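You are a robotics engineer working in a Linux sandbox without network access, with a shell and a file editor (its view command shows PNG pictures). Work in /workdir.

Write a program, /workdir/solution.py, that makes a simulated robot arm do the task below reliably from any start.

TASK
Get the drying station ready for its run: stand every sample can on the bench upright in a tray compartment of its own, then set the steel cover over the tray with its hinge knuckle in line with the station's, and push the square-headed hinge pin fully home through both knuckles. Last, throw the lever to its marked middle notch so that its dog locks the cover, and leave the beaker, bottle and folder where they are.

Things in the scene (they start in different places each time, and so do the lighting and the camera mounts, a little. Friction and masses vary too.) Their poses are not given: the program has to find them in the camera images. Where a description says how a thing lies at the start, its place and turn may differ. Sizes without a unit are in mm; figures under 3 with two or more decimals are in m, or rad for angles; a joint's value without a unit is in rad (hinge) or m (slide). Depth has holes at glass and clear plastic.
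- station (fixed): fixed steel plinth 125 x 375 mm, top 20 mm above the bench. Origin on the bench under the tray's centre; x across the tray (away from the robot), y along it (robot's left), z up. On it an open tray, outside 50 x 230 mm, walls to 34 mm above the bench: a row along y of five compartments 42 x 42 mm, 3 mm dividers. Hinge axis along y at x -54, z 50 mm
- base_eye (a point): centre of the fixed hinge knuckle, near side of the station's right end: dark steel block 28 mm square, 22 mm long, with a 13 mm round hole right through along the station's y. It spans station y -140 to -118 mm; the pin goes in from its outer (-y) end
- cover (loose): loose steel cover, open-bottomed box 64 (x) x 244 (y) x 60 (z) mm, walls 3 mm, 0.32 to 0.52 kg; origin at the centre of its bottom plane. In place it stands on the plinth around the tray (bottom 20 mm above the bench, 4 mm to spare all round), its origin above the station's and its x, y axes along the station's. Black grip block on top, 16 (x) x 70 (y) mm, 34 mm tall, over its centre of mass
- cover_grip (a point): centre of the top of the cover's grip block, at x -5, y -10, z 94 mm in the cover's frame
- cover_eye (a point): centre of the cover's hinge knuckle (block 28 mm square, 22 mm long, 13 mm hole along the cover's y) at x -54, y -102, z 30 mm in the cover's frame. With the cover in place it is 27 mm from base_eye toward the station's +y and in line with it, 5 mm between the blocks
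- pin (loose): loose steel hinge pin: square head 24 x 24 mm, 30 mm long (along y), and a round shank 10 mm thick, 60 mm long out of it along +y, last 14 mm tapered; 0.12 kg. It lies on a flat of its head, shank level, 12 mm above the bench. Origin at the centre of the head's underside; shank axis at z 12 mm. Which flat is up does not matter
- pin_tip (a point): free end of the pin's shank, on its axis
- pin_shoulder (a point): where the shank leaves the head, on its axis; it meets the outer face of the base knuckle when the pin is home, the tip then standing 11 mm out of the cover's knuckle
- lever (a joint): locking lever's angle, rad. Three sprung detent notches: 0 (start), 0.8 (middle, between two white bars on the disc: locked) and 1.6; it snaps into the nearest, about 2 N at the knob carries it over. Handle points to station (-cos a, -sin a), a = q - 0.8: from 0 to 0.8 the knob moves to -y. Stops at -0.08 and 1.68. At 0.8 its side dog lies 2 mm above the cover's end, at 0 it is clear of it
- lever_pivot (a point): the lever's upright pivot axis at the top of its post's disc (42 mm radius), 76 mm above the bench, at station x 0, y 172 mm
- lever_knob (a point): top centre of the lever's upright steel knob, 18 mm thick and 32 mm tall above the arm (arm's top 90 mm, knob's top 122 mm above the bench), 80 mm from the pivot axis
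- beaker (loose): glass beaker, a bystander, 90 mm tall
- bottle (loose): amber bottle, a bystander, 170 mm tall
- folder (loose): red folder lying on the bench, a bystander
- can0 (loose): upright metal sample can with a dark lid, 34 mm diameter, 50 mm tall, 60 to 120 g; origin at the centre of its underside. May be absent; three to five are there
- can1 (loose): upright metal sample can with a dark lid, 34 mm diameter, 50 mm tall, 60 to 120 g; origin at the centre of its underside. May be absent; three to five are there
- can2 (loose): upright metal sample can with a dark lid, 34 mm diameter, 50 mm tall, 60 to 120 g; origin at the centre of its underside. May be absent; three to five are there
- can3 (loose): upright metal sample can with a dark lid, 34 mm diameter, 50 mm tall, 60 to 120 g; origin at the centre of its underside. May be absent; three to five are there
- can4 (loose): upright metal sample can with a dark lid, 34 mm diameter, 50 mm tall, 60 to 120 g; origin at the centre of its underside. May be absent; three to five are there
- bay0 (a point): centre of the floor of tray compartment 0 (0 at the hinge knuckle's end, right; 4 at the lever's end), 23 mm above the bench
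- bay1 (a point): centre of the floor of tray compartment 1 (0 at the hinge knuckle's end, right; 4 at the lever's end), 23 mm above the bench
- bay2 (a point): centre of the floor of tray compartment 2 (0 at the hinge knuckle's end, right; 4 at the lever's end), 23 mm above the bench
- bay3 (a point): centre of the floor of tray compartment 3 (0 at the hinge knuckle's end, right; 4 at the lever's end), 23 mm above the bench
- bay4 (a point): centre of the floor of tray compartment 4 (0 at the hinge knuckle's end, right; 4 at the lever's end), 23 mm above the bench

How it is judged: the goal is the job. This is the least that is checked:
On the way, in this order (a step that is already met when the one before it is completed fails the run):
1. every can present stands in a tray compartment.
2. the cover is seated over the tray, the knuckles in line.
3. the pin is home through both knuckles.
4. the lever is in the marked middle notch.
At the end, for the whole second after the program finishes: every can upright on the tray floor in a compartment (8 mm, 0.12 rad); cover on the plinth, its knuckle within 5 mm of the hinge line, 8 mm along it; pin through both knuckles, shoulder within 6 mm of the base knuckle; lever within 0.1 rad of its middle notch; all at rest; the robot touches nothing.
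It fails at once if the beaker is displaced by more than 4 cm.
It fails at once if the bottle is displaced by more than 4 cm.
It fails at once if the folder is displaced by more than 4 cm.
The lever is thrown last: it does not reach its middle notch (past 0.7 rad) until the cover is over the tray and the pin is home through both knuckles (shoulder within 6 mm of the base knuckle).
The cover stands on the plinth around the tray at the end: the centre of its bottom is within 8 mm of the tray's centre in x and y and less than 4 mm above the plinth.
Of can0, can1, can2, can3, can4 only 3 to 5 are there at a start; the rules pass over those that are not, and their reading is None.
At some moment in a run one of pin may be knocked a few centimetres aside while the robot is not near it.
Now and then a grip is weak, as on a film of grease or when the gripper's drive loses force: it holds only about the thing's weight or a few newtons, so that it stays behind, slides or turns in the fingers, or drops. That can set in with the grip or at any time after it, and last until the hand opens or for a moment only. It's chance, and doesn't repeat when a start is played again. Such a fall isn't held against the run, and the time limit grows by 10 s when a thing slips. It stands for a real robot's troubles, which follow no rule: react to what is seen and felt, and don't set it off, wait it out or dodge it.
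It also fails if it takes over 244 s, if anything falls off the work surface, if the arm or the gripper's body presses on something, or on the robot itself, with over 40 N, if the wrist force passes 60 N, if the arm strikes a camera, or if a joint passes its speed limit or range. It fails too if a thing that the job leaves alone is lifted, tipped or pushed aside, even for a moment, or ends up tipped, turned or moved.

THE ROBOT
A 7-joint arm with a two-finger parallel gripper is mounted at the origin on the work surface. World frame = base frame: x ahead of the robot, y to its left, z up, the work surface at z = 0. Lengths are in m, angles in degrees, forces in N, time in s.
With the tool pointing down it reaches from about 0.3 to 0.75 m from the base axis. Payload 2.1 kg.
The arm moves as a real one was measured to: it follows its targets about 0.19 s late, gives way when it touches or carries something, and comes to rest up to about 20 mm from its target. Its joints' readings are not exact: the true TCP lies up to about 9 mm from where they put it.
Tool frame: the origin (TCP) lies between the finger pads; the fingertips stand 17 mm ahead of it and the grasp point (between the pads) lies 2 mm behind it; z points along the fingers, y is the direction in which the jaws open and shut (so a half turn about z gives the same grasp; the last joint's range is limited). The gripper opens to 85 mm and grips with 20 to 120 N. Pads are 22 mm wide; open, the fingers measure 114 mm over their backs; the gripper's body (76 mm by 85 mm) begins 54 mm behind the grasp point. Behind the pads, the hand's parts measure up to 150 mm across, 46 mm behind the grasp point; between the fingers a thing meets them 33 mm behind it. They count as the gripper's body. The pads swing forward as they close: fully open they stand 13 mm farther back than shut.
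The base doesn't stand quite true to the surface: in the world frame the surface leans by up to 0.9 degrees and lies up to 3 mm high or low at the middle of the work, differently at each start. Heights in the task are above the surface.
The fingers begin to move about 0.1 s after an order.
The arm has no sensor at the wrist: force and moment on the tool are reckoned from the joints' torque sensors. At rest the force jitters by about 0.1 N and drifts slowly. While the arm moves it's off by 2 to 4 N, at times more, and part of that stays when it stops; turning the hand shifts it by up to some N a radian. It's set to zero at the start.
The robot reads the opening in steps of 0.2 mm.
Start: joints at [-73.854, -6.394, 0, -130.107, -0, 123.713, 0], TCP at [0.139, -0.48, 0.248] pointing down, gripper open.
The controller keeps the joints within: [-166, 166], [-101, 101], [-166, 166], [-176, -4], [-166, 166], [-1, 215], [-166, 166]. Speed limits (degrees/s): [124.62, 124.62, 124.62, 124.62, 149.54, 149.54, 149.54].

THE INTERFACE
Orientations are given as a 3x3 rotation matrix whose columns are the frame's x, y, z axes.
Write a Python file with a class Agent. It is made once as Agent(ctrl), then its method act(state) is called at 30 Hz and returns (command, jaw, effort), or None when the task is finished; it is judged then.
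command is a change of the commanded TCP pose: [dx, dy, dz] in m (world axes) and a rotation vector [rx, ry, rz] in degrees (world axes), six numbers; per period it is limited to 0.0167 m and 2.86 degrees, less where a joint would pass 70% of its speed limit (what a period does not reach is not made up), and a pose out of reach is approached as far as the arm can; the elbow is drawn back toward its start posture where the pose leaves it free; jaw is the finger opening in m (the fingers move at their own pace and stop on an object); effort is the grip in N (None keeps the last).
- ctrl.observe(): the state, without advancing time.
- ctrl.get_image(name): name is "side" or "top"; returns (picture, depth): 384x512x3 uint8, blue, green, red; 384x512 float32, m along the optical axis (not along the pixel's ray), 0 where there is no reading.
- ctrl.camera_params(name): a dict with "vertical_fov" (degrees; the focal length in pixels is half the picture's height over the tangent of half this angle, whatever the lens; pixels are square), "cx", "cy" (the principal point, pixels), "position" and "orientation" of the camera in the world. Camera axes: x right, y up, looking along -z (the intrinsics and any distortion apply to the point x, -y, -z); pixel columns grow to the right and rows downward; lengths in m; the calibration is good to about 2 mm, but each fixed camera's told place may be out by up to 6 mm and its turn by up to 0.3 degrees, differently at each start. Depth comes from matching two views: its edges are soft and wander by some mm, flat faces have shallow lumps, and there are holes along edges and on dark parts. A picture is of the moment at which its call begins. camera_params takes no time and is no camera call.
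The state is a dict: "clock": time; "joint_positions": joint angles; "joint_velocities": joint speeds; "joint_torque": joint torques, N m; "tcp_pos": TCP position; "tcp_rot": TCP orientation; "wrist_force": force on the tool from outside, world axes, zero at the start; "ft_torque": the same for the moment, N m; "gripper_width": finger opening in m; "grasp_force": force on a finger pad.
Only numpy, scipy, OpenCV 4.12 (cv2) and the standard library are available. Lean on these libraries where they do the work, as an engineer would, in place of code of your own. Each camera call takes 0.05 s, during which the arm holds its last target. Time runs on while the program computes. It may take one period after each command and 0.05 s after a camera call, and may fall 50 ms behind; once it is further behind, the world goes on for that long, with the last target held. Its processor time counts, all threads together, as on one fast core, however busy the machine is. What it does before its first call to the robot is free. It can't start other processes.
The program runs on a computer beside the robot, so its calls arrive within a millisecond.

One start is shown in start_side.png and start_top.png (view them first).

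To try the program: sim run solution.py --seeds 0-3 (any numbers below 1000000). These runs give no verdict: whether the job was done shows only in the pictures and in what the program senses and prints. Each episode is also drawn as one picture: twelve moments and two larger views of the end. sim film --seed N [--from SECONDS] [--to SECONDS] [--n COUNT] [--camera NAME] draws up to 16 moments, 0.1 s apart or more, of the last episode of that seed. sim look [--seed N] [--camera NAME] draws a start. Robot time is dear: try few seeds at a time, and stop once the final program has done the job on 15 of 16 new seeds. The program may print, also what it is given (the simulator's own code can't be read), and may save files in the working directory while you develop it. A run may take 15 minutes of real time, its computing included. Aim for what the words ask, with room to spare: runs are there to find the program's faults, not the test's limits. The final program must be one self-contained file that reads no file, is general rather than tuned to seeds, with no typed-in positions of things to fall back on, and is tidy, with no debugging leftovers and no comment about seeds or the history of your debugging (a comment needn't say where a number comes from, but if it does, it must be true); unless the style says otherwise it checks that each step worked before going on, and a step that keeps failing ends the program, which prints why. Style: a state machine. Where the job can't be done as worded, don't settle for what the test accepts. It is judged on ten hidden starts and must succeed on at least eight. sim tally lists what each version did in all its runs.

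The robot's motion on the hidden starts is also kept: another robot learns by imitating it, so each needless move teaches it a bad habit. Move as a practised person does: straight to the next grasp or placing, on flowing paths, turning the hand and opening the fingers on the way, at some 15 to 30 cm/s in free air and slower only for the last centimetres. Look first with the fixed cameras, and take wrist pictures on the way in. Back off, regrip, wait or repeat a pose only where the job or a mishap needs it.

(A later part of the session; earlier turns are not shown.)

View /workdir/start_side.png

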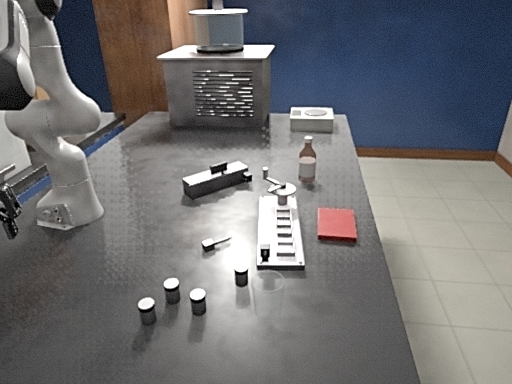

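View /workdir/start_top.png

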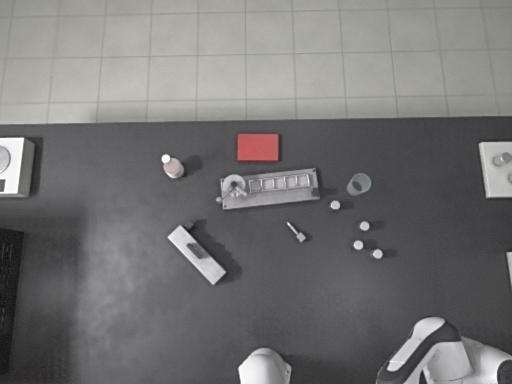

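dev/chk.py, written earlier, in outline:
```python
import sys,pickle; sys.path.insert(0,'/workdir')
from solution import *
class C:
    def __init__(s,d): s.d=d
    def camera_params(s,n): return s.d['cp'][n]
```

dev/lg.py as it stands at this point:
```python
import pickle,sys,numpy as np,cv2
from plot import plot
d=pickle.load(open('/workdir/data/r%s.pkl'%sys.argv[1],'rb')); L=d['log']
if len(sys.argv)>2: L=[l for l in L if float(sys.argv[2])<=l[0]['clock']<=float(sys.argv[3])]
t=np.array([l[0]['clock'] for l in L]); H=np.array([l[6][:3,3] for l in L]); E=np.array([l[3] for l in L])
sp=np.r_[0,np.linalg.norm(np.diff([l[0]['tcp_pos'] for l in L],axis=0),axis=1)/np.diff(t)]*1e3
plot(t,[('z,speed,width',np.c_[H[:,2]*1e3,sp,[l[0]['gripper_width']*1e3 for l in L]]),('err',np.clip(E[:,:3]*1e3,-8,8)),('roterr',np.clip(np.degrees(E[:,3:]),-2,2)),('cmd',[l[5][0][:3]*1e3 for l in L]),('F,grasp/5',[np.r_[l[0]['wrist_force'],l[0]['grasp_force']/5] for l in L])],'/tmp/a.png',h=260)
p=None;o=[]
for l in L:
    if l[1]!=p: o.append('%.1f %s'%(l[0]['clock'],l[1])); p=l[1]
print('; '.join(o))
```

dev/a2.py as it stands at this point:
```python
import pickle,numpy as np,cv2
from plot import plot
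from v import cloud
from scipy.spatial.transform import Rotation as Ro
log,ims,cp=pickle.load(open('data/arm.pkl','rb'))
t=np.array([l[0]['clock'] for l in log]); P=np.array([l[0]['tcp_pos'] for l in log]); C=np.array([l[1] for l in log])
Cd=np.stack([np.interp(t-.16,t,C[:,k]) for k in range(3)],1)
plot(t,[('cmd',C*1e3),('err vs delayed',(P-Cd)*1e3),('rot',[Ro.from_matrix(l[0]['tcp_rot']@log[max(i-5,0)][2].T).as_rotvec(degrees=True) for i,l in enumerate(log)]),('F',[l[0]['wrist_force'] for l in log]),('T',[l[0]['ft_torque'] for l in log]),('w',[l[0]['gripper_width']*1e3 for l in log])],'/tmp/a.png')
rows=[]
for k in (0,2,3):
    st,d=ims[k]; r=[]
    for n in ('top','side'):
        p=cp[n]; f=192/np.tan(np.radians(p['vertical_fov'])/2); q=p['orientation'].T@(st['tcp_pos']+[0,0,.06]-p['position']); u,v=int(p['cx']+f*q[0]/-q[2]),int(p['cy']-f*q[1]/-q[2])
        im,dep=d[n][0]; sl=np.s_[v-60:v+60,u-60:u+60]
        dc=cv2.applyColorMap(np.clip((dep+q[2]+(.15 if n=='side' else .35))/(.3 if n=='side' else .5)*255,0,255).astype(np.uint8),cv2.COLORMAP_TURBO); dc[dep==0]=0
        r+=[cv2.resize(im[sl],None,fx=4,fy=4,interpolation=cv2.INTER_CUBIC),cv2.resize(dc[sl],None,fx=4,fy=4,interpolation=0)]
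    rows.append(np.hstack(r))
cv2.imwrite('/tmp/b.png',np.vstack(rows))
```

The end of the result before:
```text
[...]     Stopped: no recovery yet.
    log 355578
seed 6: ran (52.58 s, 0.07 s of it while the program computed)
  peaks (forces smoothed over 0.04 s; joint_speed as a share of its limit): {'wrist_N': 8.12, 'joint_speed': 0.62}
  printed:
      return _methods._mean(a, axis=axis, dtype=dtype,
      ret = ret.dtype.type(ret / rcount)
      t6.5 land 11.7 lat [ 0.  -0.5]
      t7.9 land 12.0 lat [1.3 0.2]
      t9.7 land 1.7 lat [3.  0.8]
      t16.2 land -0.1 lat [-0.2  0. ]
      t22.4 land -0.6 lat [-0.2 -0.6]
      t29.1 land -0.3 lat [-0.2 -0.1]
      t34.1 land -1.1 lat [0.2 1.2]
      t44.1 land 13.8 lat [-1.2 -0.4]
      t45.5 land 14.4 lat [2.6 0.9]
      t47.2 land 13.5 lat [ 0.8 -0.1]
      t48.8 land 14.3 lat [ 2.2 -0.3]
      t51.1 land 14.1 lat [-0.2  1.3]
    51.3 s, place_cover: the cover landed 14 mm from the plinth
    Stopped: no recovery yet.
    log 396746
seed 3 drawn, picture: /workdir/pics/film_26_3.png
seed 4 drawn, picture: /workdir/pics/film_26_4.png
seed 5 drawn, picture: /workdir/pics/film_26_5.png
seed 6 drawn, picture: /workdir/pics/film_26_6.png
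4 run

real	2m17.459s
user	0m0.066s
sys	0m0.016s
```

```bash
cd /workdir; cat > dev/c2.py <<'E'
from chk import *
out=[]
for k in sys.argv[1:]:
    d=pickle.load(open('data/r%s.pkl'%k,'rb')); cam=Camera(C(d),'top'); cam.pose=d['top']; S=d['station']; print(k,d['err']*1e3)
    print(' '.join('%.1f/%.1f'%(u[1]*1e3,u[3]*1e3) for u in d['upd']))
    o=[]
    for t,T,rise,ms in d['dbg'] or []:
        print(' t%.1f'%t,coords(T)*[1e3,1e3,1e3,57,57,57],'%.1f'%(rise*1e3),[(m[0][:2]*1e3,m[1],round(float(m[2])*1e3,1)) for m in ms])
        r=min([x for x in d['ims'] if x[0]=='top'],key=lambda x:abs(x[1]['clock']-t))[3]
        o.append(crop(cam,r[0],T[:3,3]+[0,0,.06],54,4,transform(T,COVER_OUTLINE[::3,:3])))
    if o: out.append(np.hstack(o))
cv2.imwrite('/tmp/b.png',np.vstack(out))
E
python3 dev/c2.py 349582 355578 396746 | sed 's/array//g'; python3 dev/lg.py 396746 28 52
```

View /tmp/b.png

View /tmp/a.png

View /workdir/pics/film_26_5.png

```text
349582 [-0.7 -3.  11.9 -0.4 -0.1  0.3 -6.3 -0.2  0.9 -0.8 -3.9 10.7 -4.3  4. ]
-6.7/4.3 -1.3/6.8 -7.9/7.4 6.8/6.4 -0.3/1.5 -0.7/1.5 0.3/2.8 0.2/1.7 -0.2/2.7 -1.1/1.8 0.3/2.5 -1.1/1.3 -0.4/1.2 -0.4/2.4 -3.6/2.6 -2.1/1.6 0.9/1.2 0.6/1.2 0.2/1.2 0.1/2.2 -0.3/1.1 -0.3/1.1 2.8/2.2 -0.6/1.3 2.8/1.3 0.7/1.1 0.6/1.1 -0.0/1.1 -0.7/2.2 -0.1/1.2 0.3/1.1 1.3/2.2 -1.0/1.2 0.5/1.1 0.6/1.1 0.3/1.1 0.2/1.1 0.0/2.1 0.9/1.3 -0.5/1.2 0.0/2.2 0.9/1.2 -0.6/1.2 0.1/2.2 -0.4/1.1 1.3/1.3 0.5/1.2 -0.3/1.1 -1.0/2.2 -5.0/1.4 4.4/1.4 -3.4/1.0 -0.2/1.1 0.4/1.1 -0.3/2.1 -0.1/1.1 0.7/1.1 -0.5/2.1 -0.2/1.1 0.7/1.1 -0.1/2.1 1.2/1.5 1.2/1.1 0.1/1.0 0.1/1.0 -0.6/2.1
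 t34.1 [416.  246.   69.4 139.6  -0.1   0.9] -0.1 [(([-32.,  78.]), 22, -5.0), (([32., 78.]), 6, 4.4), (([  0., 122.]), 18, -3.4)]
 t35.4 [512.3 138.  143.6  76.6   0.   -0.6] nan []
 t36.0 [581.8  51.3 143.9  33.3   0.4  -1. ] nan []
 t37.0 [631.5 -11.8 123.5   1.5   0.3  -0.3] -1.9 [(([   0., -122.]), 6, 1.2)]
355578 [-2.   1.9 -0.8  2.7  0.6 -1.8 -0.5 -2.8  3.1 -0.7 -1.2  7.9 -4.  -0. ]
-0.4/4.3 -4.6/6.9 2.0/7.5 -3.1/6.3 -0.1/1.5 0.2/1.6 -0.3/2.8 1.2/2.0 2.5/3.2 -0.8/2.0 -0.4/2.5 -0.2/1.2 0.2/1.2 -2.1/2.3 -4.2/2.6 0.8/1.9 1.1/1.1 0.7/1.2 -0.2/1.2 -2.7/2.2 -0.0/1.1 -0.3/1.1 -0.0/2.2 -0.1/1.3 2.5/1.1 0.7/1.1 0.7/1.1 -0.2/1.1 0.3/2.2 -0.7/1.1 0.8/1.1 1.9/2.1 -0.0/1.2 0.7/1.1 0.8/1.1 0.6/1.1 -0.2/1.1 -0.3/2.1 0.3/1.1 -0.5/1.1 1.2/2.1 0.1/1.1 1.1/1.2 0.9/1.1 0.5/1.1 0.1/1.1 -1.3/2.1 2.3/1.3 -0.2/1.3 -0.3/2.3 1.0/1.2 -0.9/1.2 0.3/2.2 -0.5/1.1 -2.1/1.1 0.7/1.2 -0.5/1.1 -1.9/2.2 -5.4/1.3 5.0/1.4 -0.6/1.0 -0.3/1.1 0.4/1.1 -0.4/2.1 -0.1/1.1 0.7/1.1 -0.7/2.1 -0.0/1.1 0.9/1.1 -0.8/2.1 6.0/1.5 0.2/1.2 0.2/1.0 0.0/1.0 0.5/2.1 -0.1/1.1 -0.1/1.0 1.6/2.1
 t39.3 [370.2 423.7  57.7 129.2  -0.4   0.5] 0.3 [(([-32.,  78.]), 23, -5.4), (([32., 78.]), 12, 5.0), (([  0., 122.]), 19, -0.6)]
 t40.6 [490.  238.7 143.9  69.9   0.5  -0.7] 13.4 []
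 t41.2 [576.2 110.9 142.8  28.6   0.3  -0.7] nan []
 t42.1 [644.1   6.9 120.6  -3.7   0.4  -0.4] -3.2 [(([   0., -122.]), 10, 6.0)]
396746 [-3.7 -2.8  2.4 -1.8  1.5  0.5 -1.8  0.3  2.1  0.5  1.3  9.5 -2.8  0. ]
-3.8/4.3 -4.1/6.6 -4.0/6.9 2.3/6.6 0.2/1.5 -0.1/1.5 -0.1/2.8 -1.7/1.8 0.4/2.4 1.2/1.9 -2.1/2.5 -0.8/1.2 -0.4/1.2 0.5/2.3 -0.9/2.5 3.1/1.9 0.1/1.2 1.1/1.2 0.2/1.2 -1.2/2.3 1.0/1.2 -0.3/1.2 -1.0/2.2 -1.7/1.3 2.6/1.2 0.6/1.1 1.0/1.1 -0.2/1.1 0.4/2.2 0.1/1.2 -0.3/1.1 0.7/2.2 -0.4/1.2 -1.3/1.1 0.3/1.1 0.6/1.1 -0.2/1.1 -3.6/2.1 0.2/1.1 -0.3/1.1 -1.2/2.1 -4.3/1.1 -0.4/1.1 1.1/1.0 0.7/1.1 0.1/1.1 0.9/2.1 0.4/1.3 -0.0/1.2 -0.8/2.2 0.4/1.2 -0.3/1.1 -1.3/2.1 -0.5/1.1 1.6/1.2 0.2/1.2 0.2/1.1 -2.1/2.1 -6.2/1.4 8.2/1.4 -1.8/1.0 0.0/1.1 0.4/1.1 -1.4/2.1 0.3/1.1 0.5/1.1 -0.5/2.1 0.4/1.1 0.4/1.1 0.4/2.1 0.1/1.0 0.1/1.0 0.5/2.1
 t39.1 [527.9 248.4  82.5 150.7  -0.9   0.6] -0.5 [(([-32.,  78.]), 21, -6.2), (([32., 78.]), 18, 8.2), (([  0., 122.]), 16, -1.8)]
 t40.5 [586.  133.6 141.2  77.9   0.8  -0.6] 9.6 []
 t41.2 [625.8  55.7 141.9  32.2   0.6  -0.8] nan []
 t42.2 [655.5  -5.4 123.1  -1.7   0.4  -0.3] 1.9 []
28.0 place_can/follow; 28.1 place_can/set_down/lower/lower; 29.1 place_can/release; 29.3 pick_can/approach/follow; 29.7 pick_can/approach/settle/follow; 30.8 pick_can/approach/settle; 31.2 pick_can/grip; 31.6 place_can/follow; 33.0 place_can/set_down/lower/lower; 34.1 place_can/release; 34.3 pick_cover/approach/follow; 37.1 pick_cover/approach/settle/follow; 37.9 pick_cover/approach/settle; 38.0 pick_cover/grip; 38.4 place_cover/follow; 43.2 place_cover/set_down/lower/lower; 44.1 place_cover/set_down/follow; 44.3 place_cover/set_down/settle/follow; 44.7 place_cover/set_down/settle; 44.9 place_cover/set_down/lower/lower; 45.5 place_cover/set_down/follow; 45.7 place_cover/set_down/settle/follow; 46.1 place_cover/set_down/settle; 46.4 place_cover/set_down/lower/lower; 47.2 place_cover/set_down/follow; 47.4 place_cover/set_down/settle/follow; 47.8 place_cover/set_down/settle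; 48.3 place_cover/set_down/lower/lower; 48.8 place_cover/set_down/follow; 49.1 place_cover/set_down/settle/follow; 49.5 place_cover/set_down/settle; 50.5 place_cover/set_down/lower/lower; 51.1 place_cover/release
```

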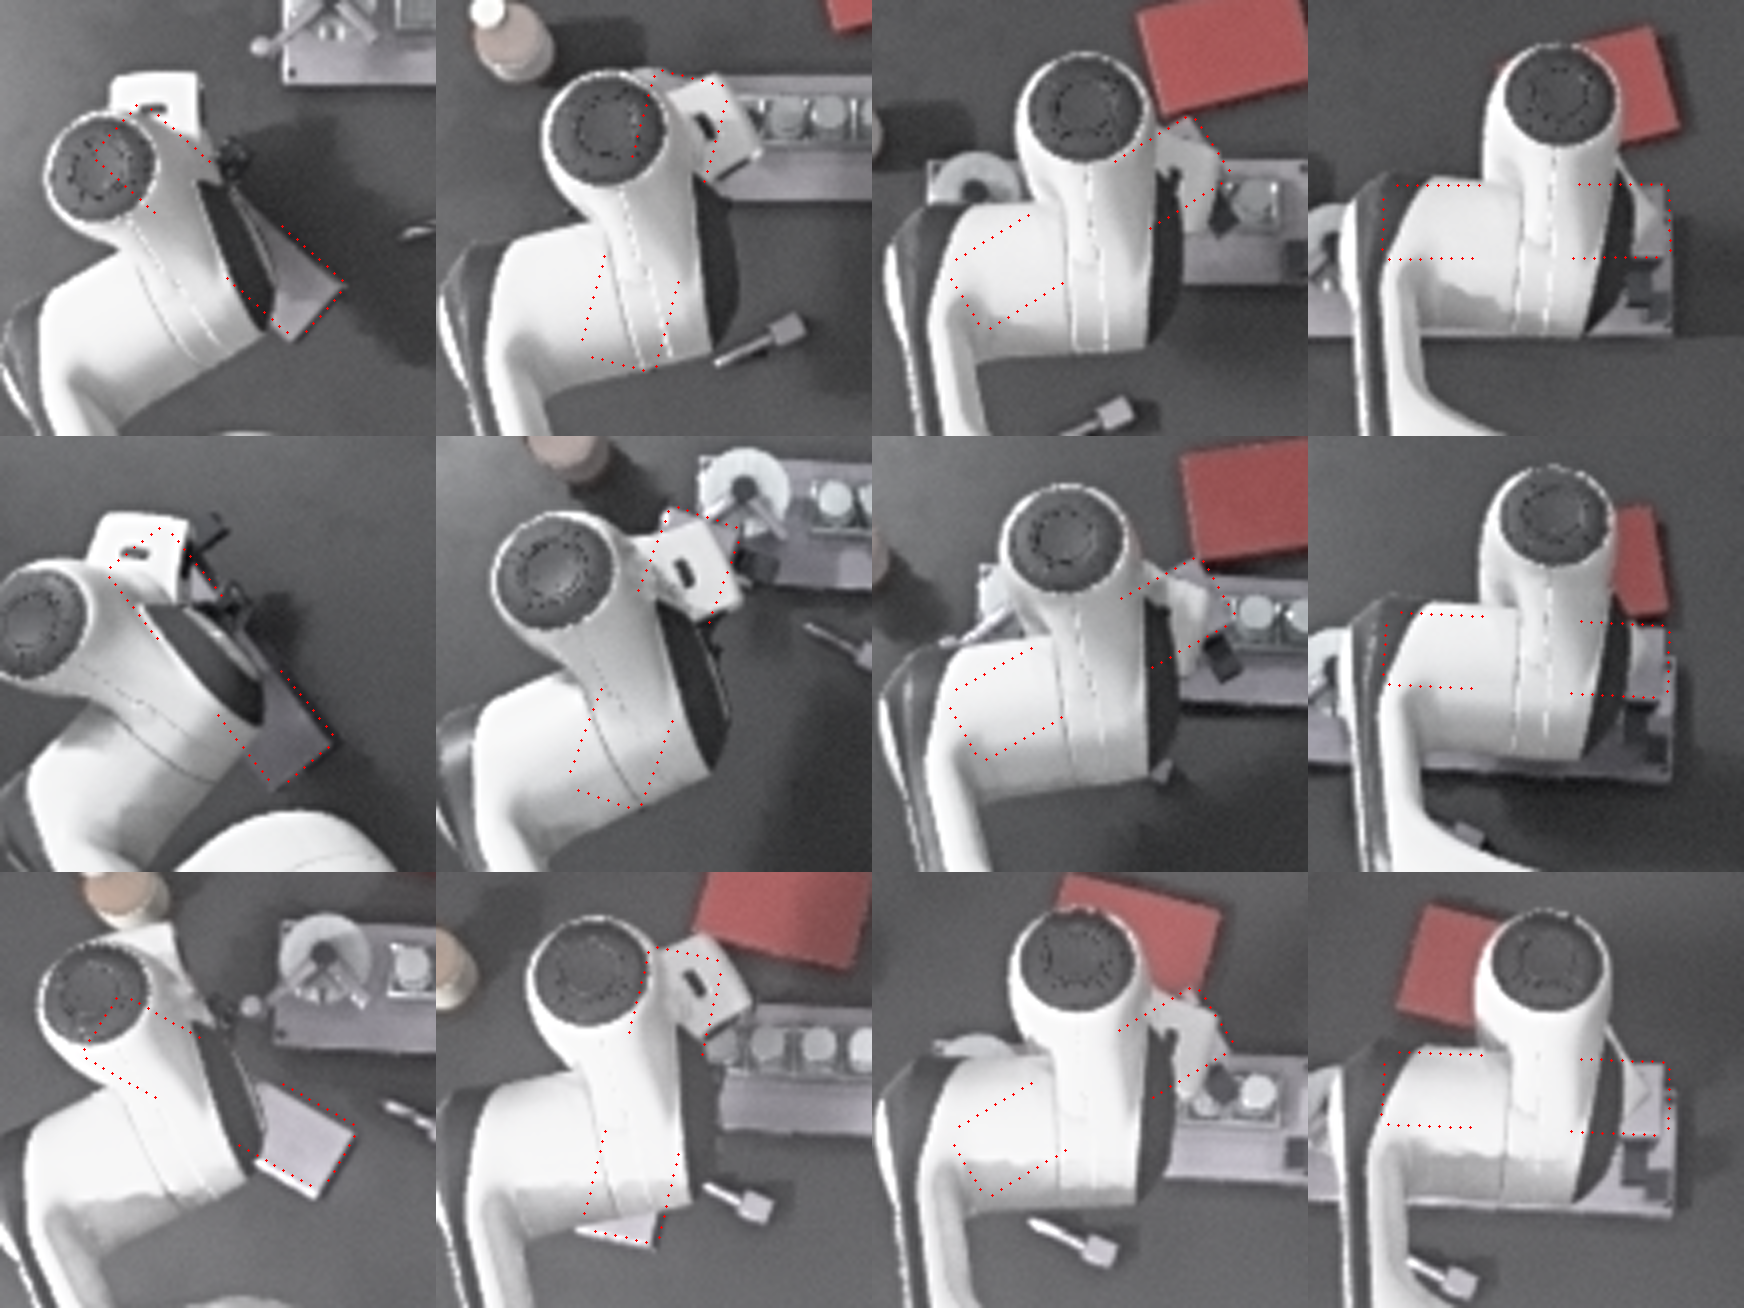

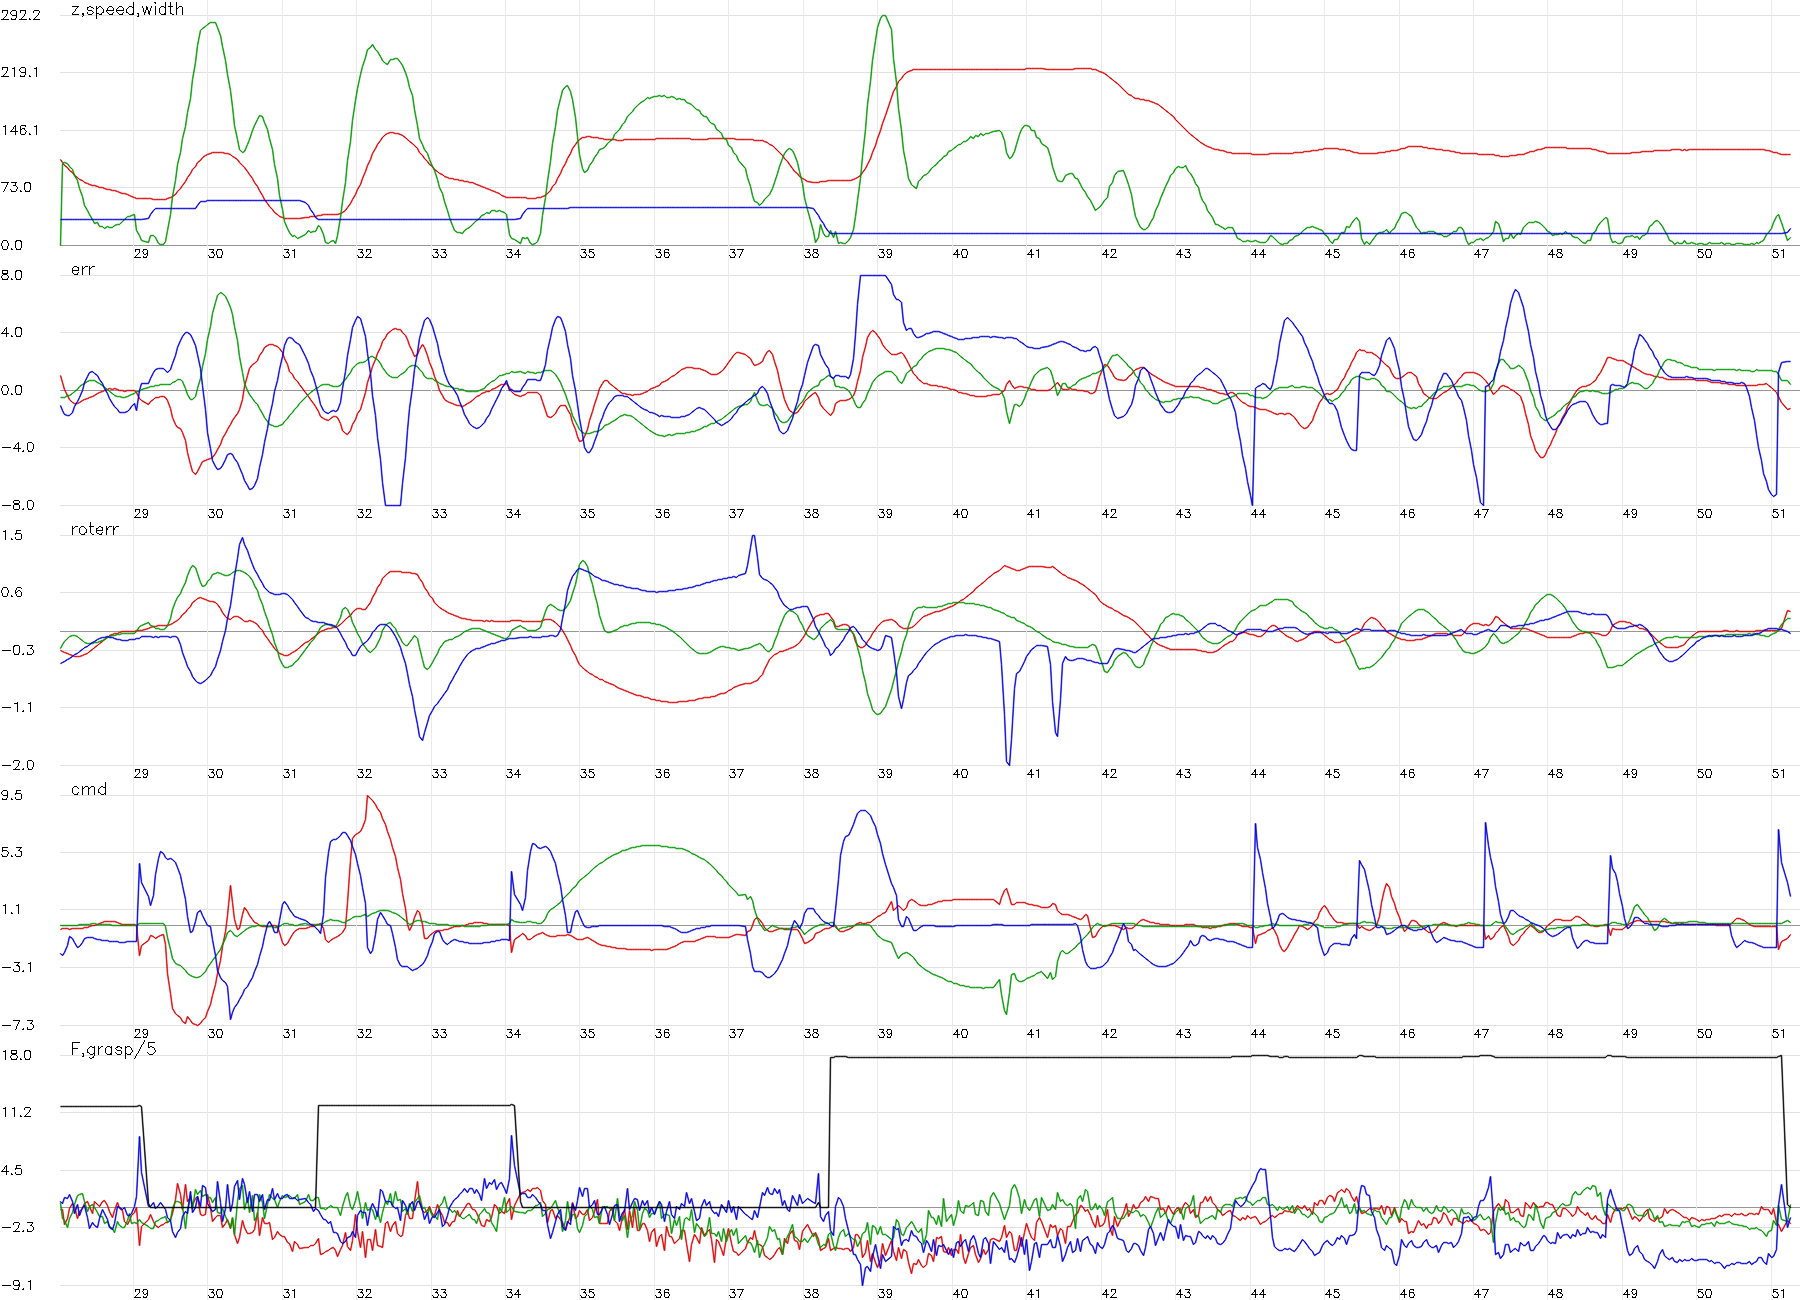

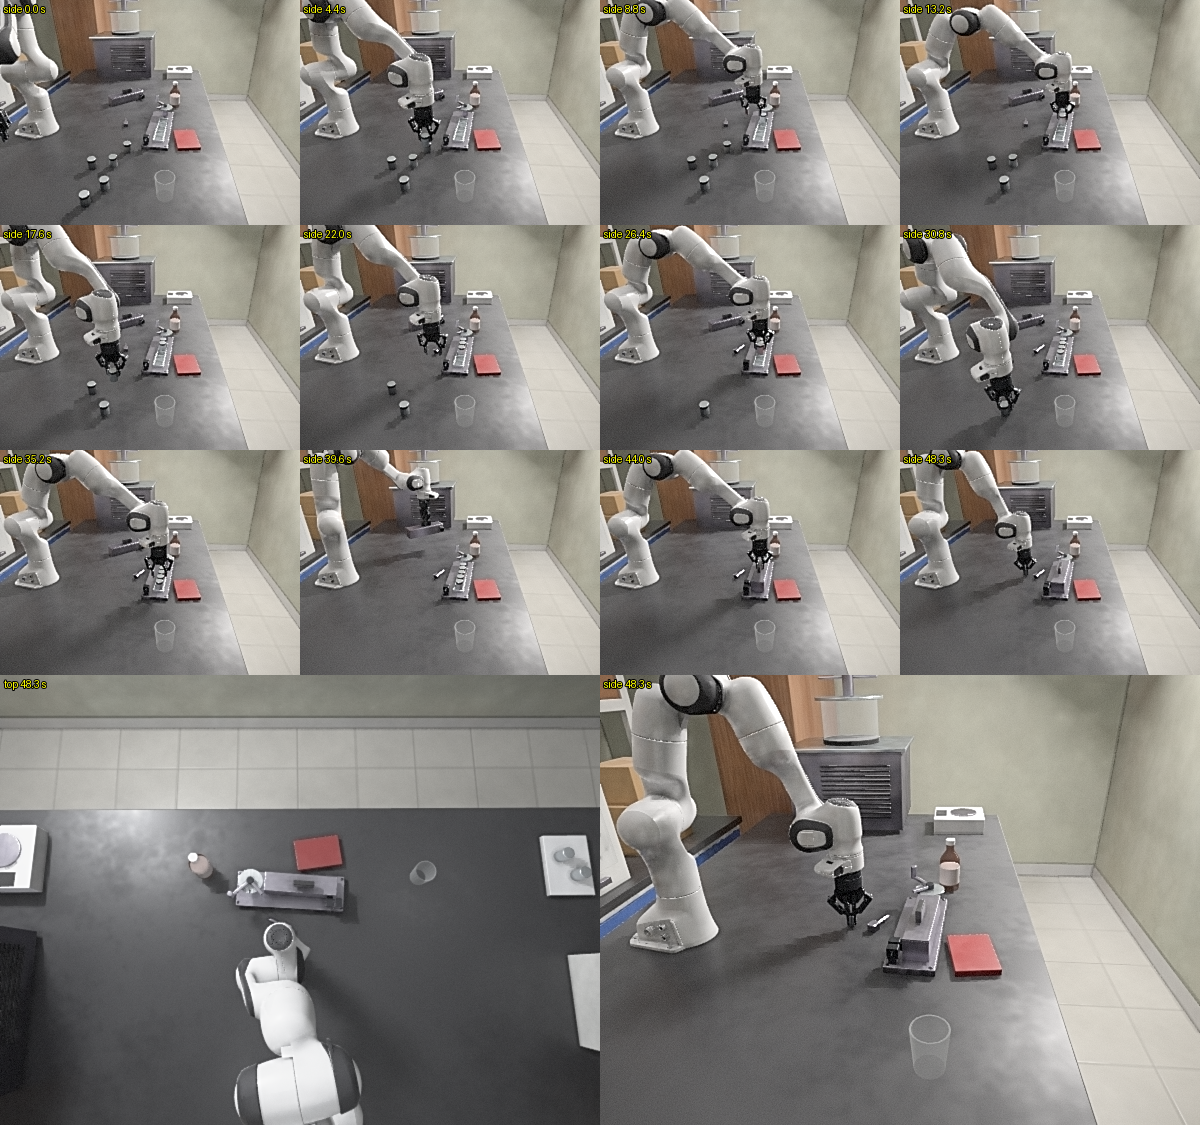

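```bash
cd /workdir; cat > dev/batch.py <<'E'
import sys,pickle,numpy as np
np.set_printoptions(precision=1,suppress=True,linewidth=200)
ks=sys.argv[1:]; n=len(ks); A=[];b=[];kind=[]
pr=np.r_[[.006]*3,[.003]*3,.004,[.004]*7]
for j,k in enumerate(ks):
    U=pickle.load(open('data/r%s.pkl'%k,'rb'))['upd']; i=0
    def add(u,sh,kd):
        r=np.zeros(4+14*n); r[:4]=sh; r[4+14*j:18+14*j]=u[0]; A.append(r/u[2]); b.append((u[1]+u[4])/u[2]); kind.append((j,kd,u[2]))
    while i<len(U):
        if i+2<len(U) and U[i+2][2]==.002 and U[i][0][0]==1 and U[i+1][0][1]==1:
            r=U[i+2][0]; p=np.array([-r[4]+.5,r[3]]); rad=np.r_[p/np.linalg.norm(p),0]; tan=np.array([-rad[1],rad[0],0])
            for m in range(3):
                ax=U[i+m][0][:3]; add(U[i+m],[ax@rad,ax@tan,ax[2],m==2],'cap%d'%m)
            i+=3
        else: add(U[i],0,'z' if abs(U[i][0][0])+abs(U[i][0][1])<.02 else 'obj'); i+=1
A=np.array(A);b=np.array(b); P=np.diag(1/np.r_[[.02]*4,np.tile(pr,n)])
from scipy.optimize import least_squares
r=least_squares(lambda x:np.r_[A@x-b,P@x*1.0],np.zeros(A.shape[1]),jac=lambda x:np.vstack([A,P]),loss='soft_l1',f_scale=2,x_scale='jac'); x=r.x
C=np.linalg.inv(A.T@A+P@P); print('radial,tang,height,dome',x[:4]*1e3,np.sqrt(np.diag(C))[:4]*1e3)
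print(x[4:].reshape(n,14)*1e3)
res=(A@x-b)*[k[2] for k in kind]*1e3
for kd in('cap0','cap1','cap2','obj','z'): m=np.array([k[1]==kd for k in kind]); print(kd,'%.2f %.2f'%(res[m].mean(),res[m].std()))
for j in range(n): print(-res[[k[1]=='obj' and k[0]==j for k in kind]])
E
python3 dev/batch.py 349582 358252 355578 396746
```

View /workdir/pics/film_26_4.png

```text
radial,tang,height,dome [ 2.7 -3.3 -0.4  3.1] [0.8 0.7 3.3 1.3]
[[-1.3 -2.6  9.1 -0.9 -1.6  1.3 -6.1  1.7  0.2  0.1 -5.8  3.7 -1.5  4.8]
 [-3.9  1.7 -5.6  2.2 -1.4 -1.6  2.  -2.5  2.9  2.7 -7.3  0.5  0.1  0. ]
 [-2.3  2.1 -3.   2.1 -1.1 -0.9  0.1 -1.2  3.1  1.8 -4.2  4.7  0.5  5.3]
 [-3.5 -1.8  0.5 -2.6 -1.1  1.3 -1.9  2.   1.1  3.2 -3.2 15.8 -1.3  4.1]]
cap0 -0.04 0.33
cap1 -0.01 0.37
cap2 0.01 0.99
obj -0.42 1.98
z -0.03 0.91
[ 1.3  0.8  0.   0.2 -0.5 -2.2  1.6 -3.5  1.5]
[0.  0.3 0.2]
[ 0.2  0.7  0.6  0.7 -0.  -2.5  2.2  7. ]
[ 2.3  0.9  1.3 -3.1  0.3 -0.5 -1.   3. ]
```

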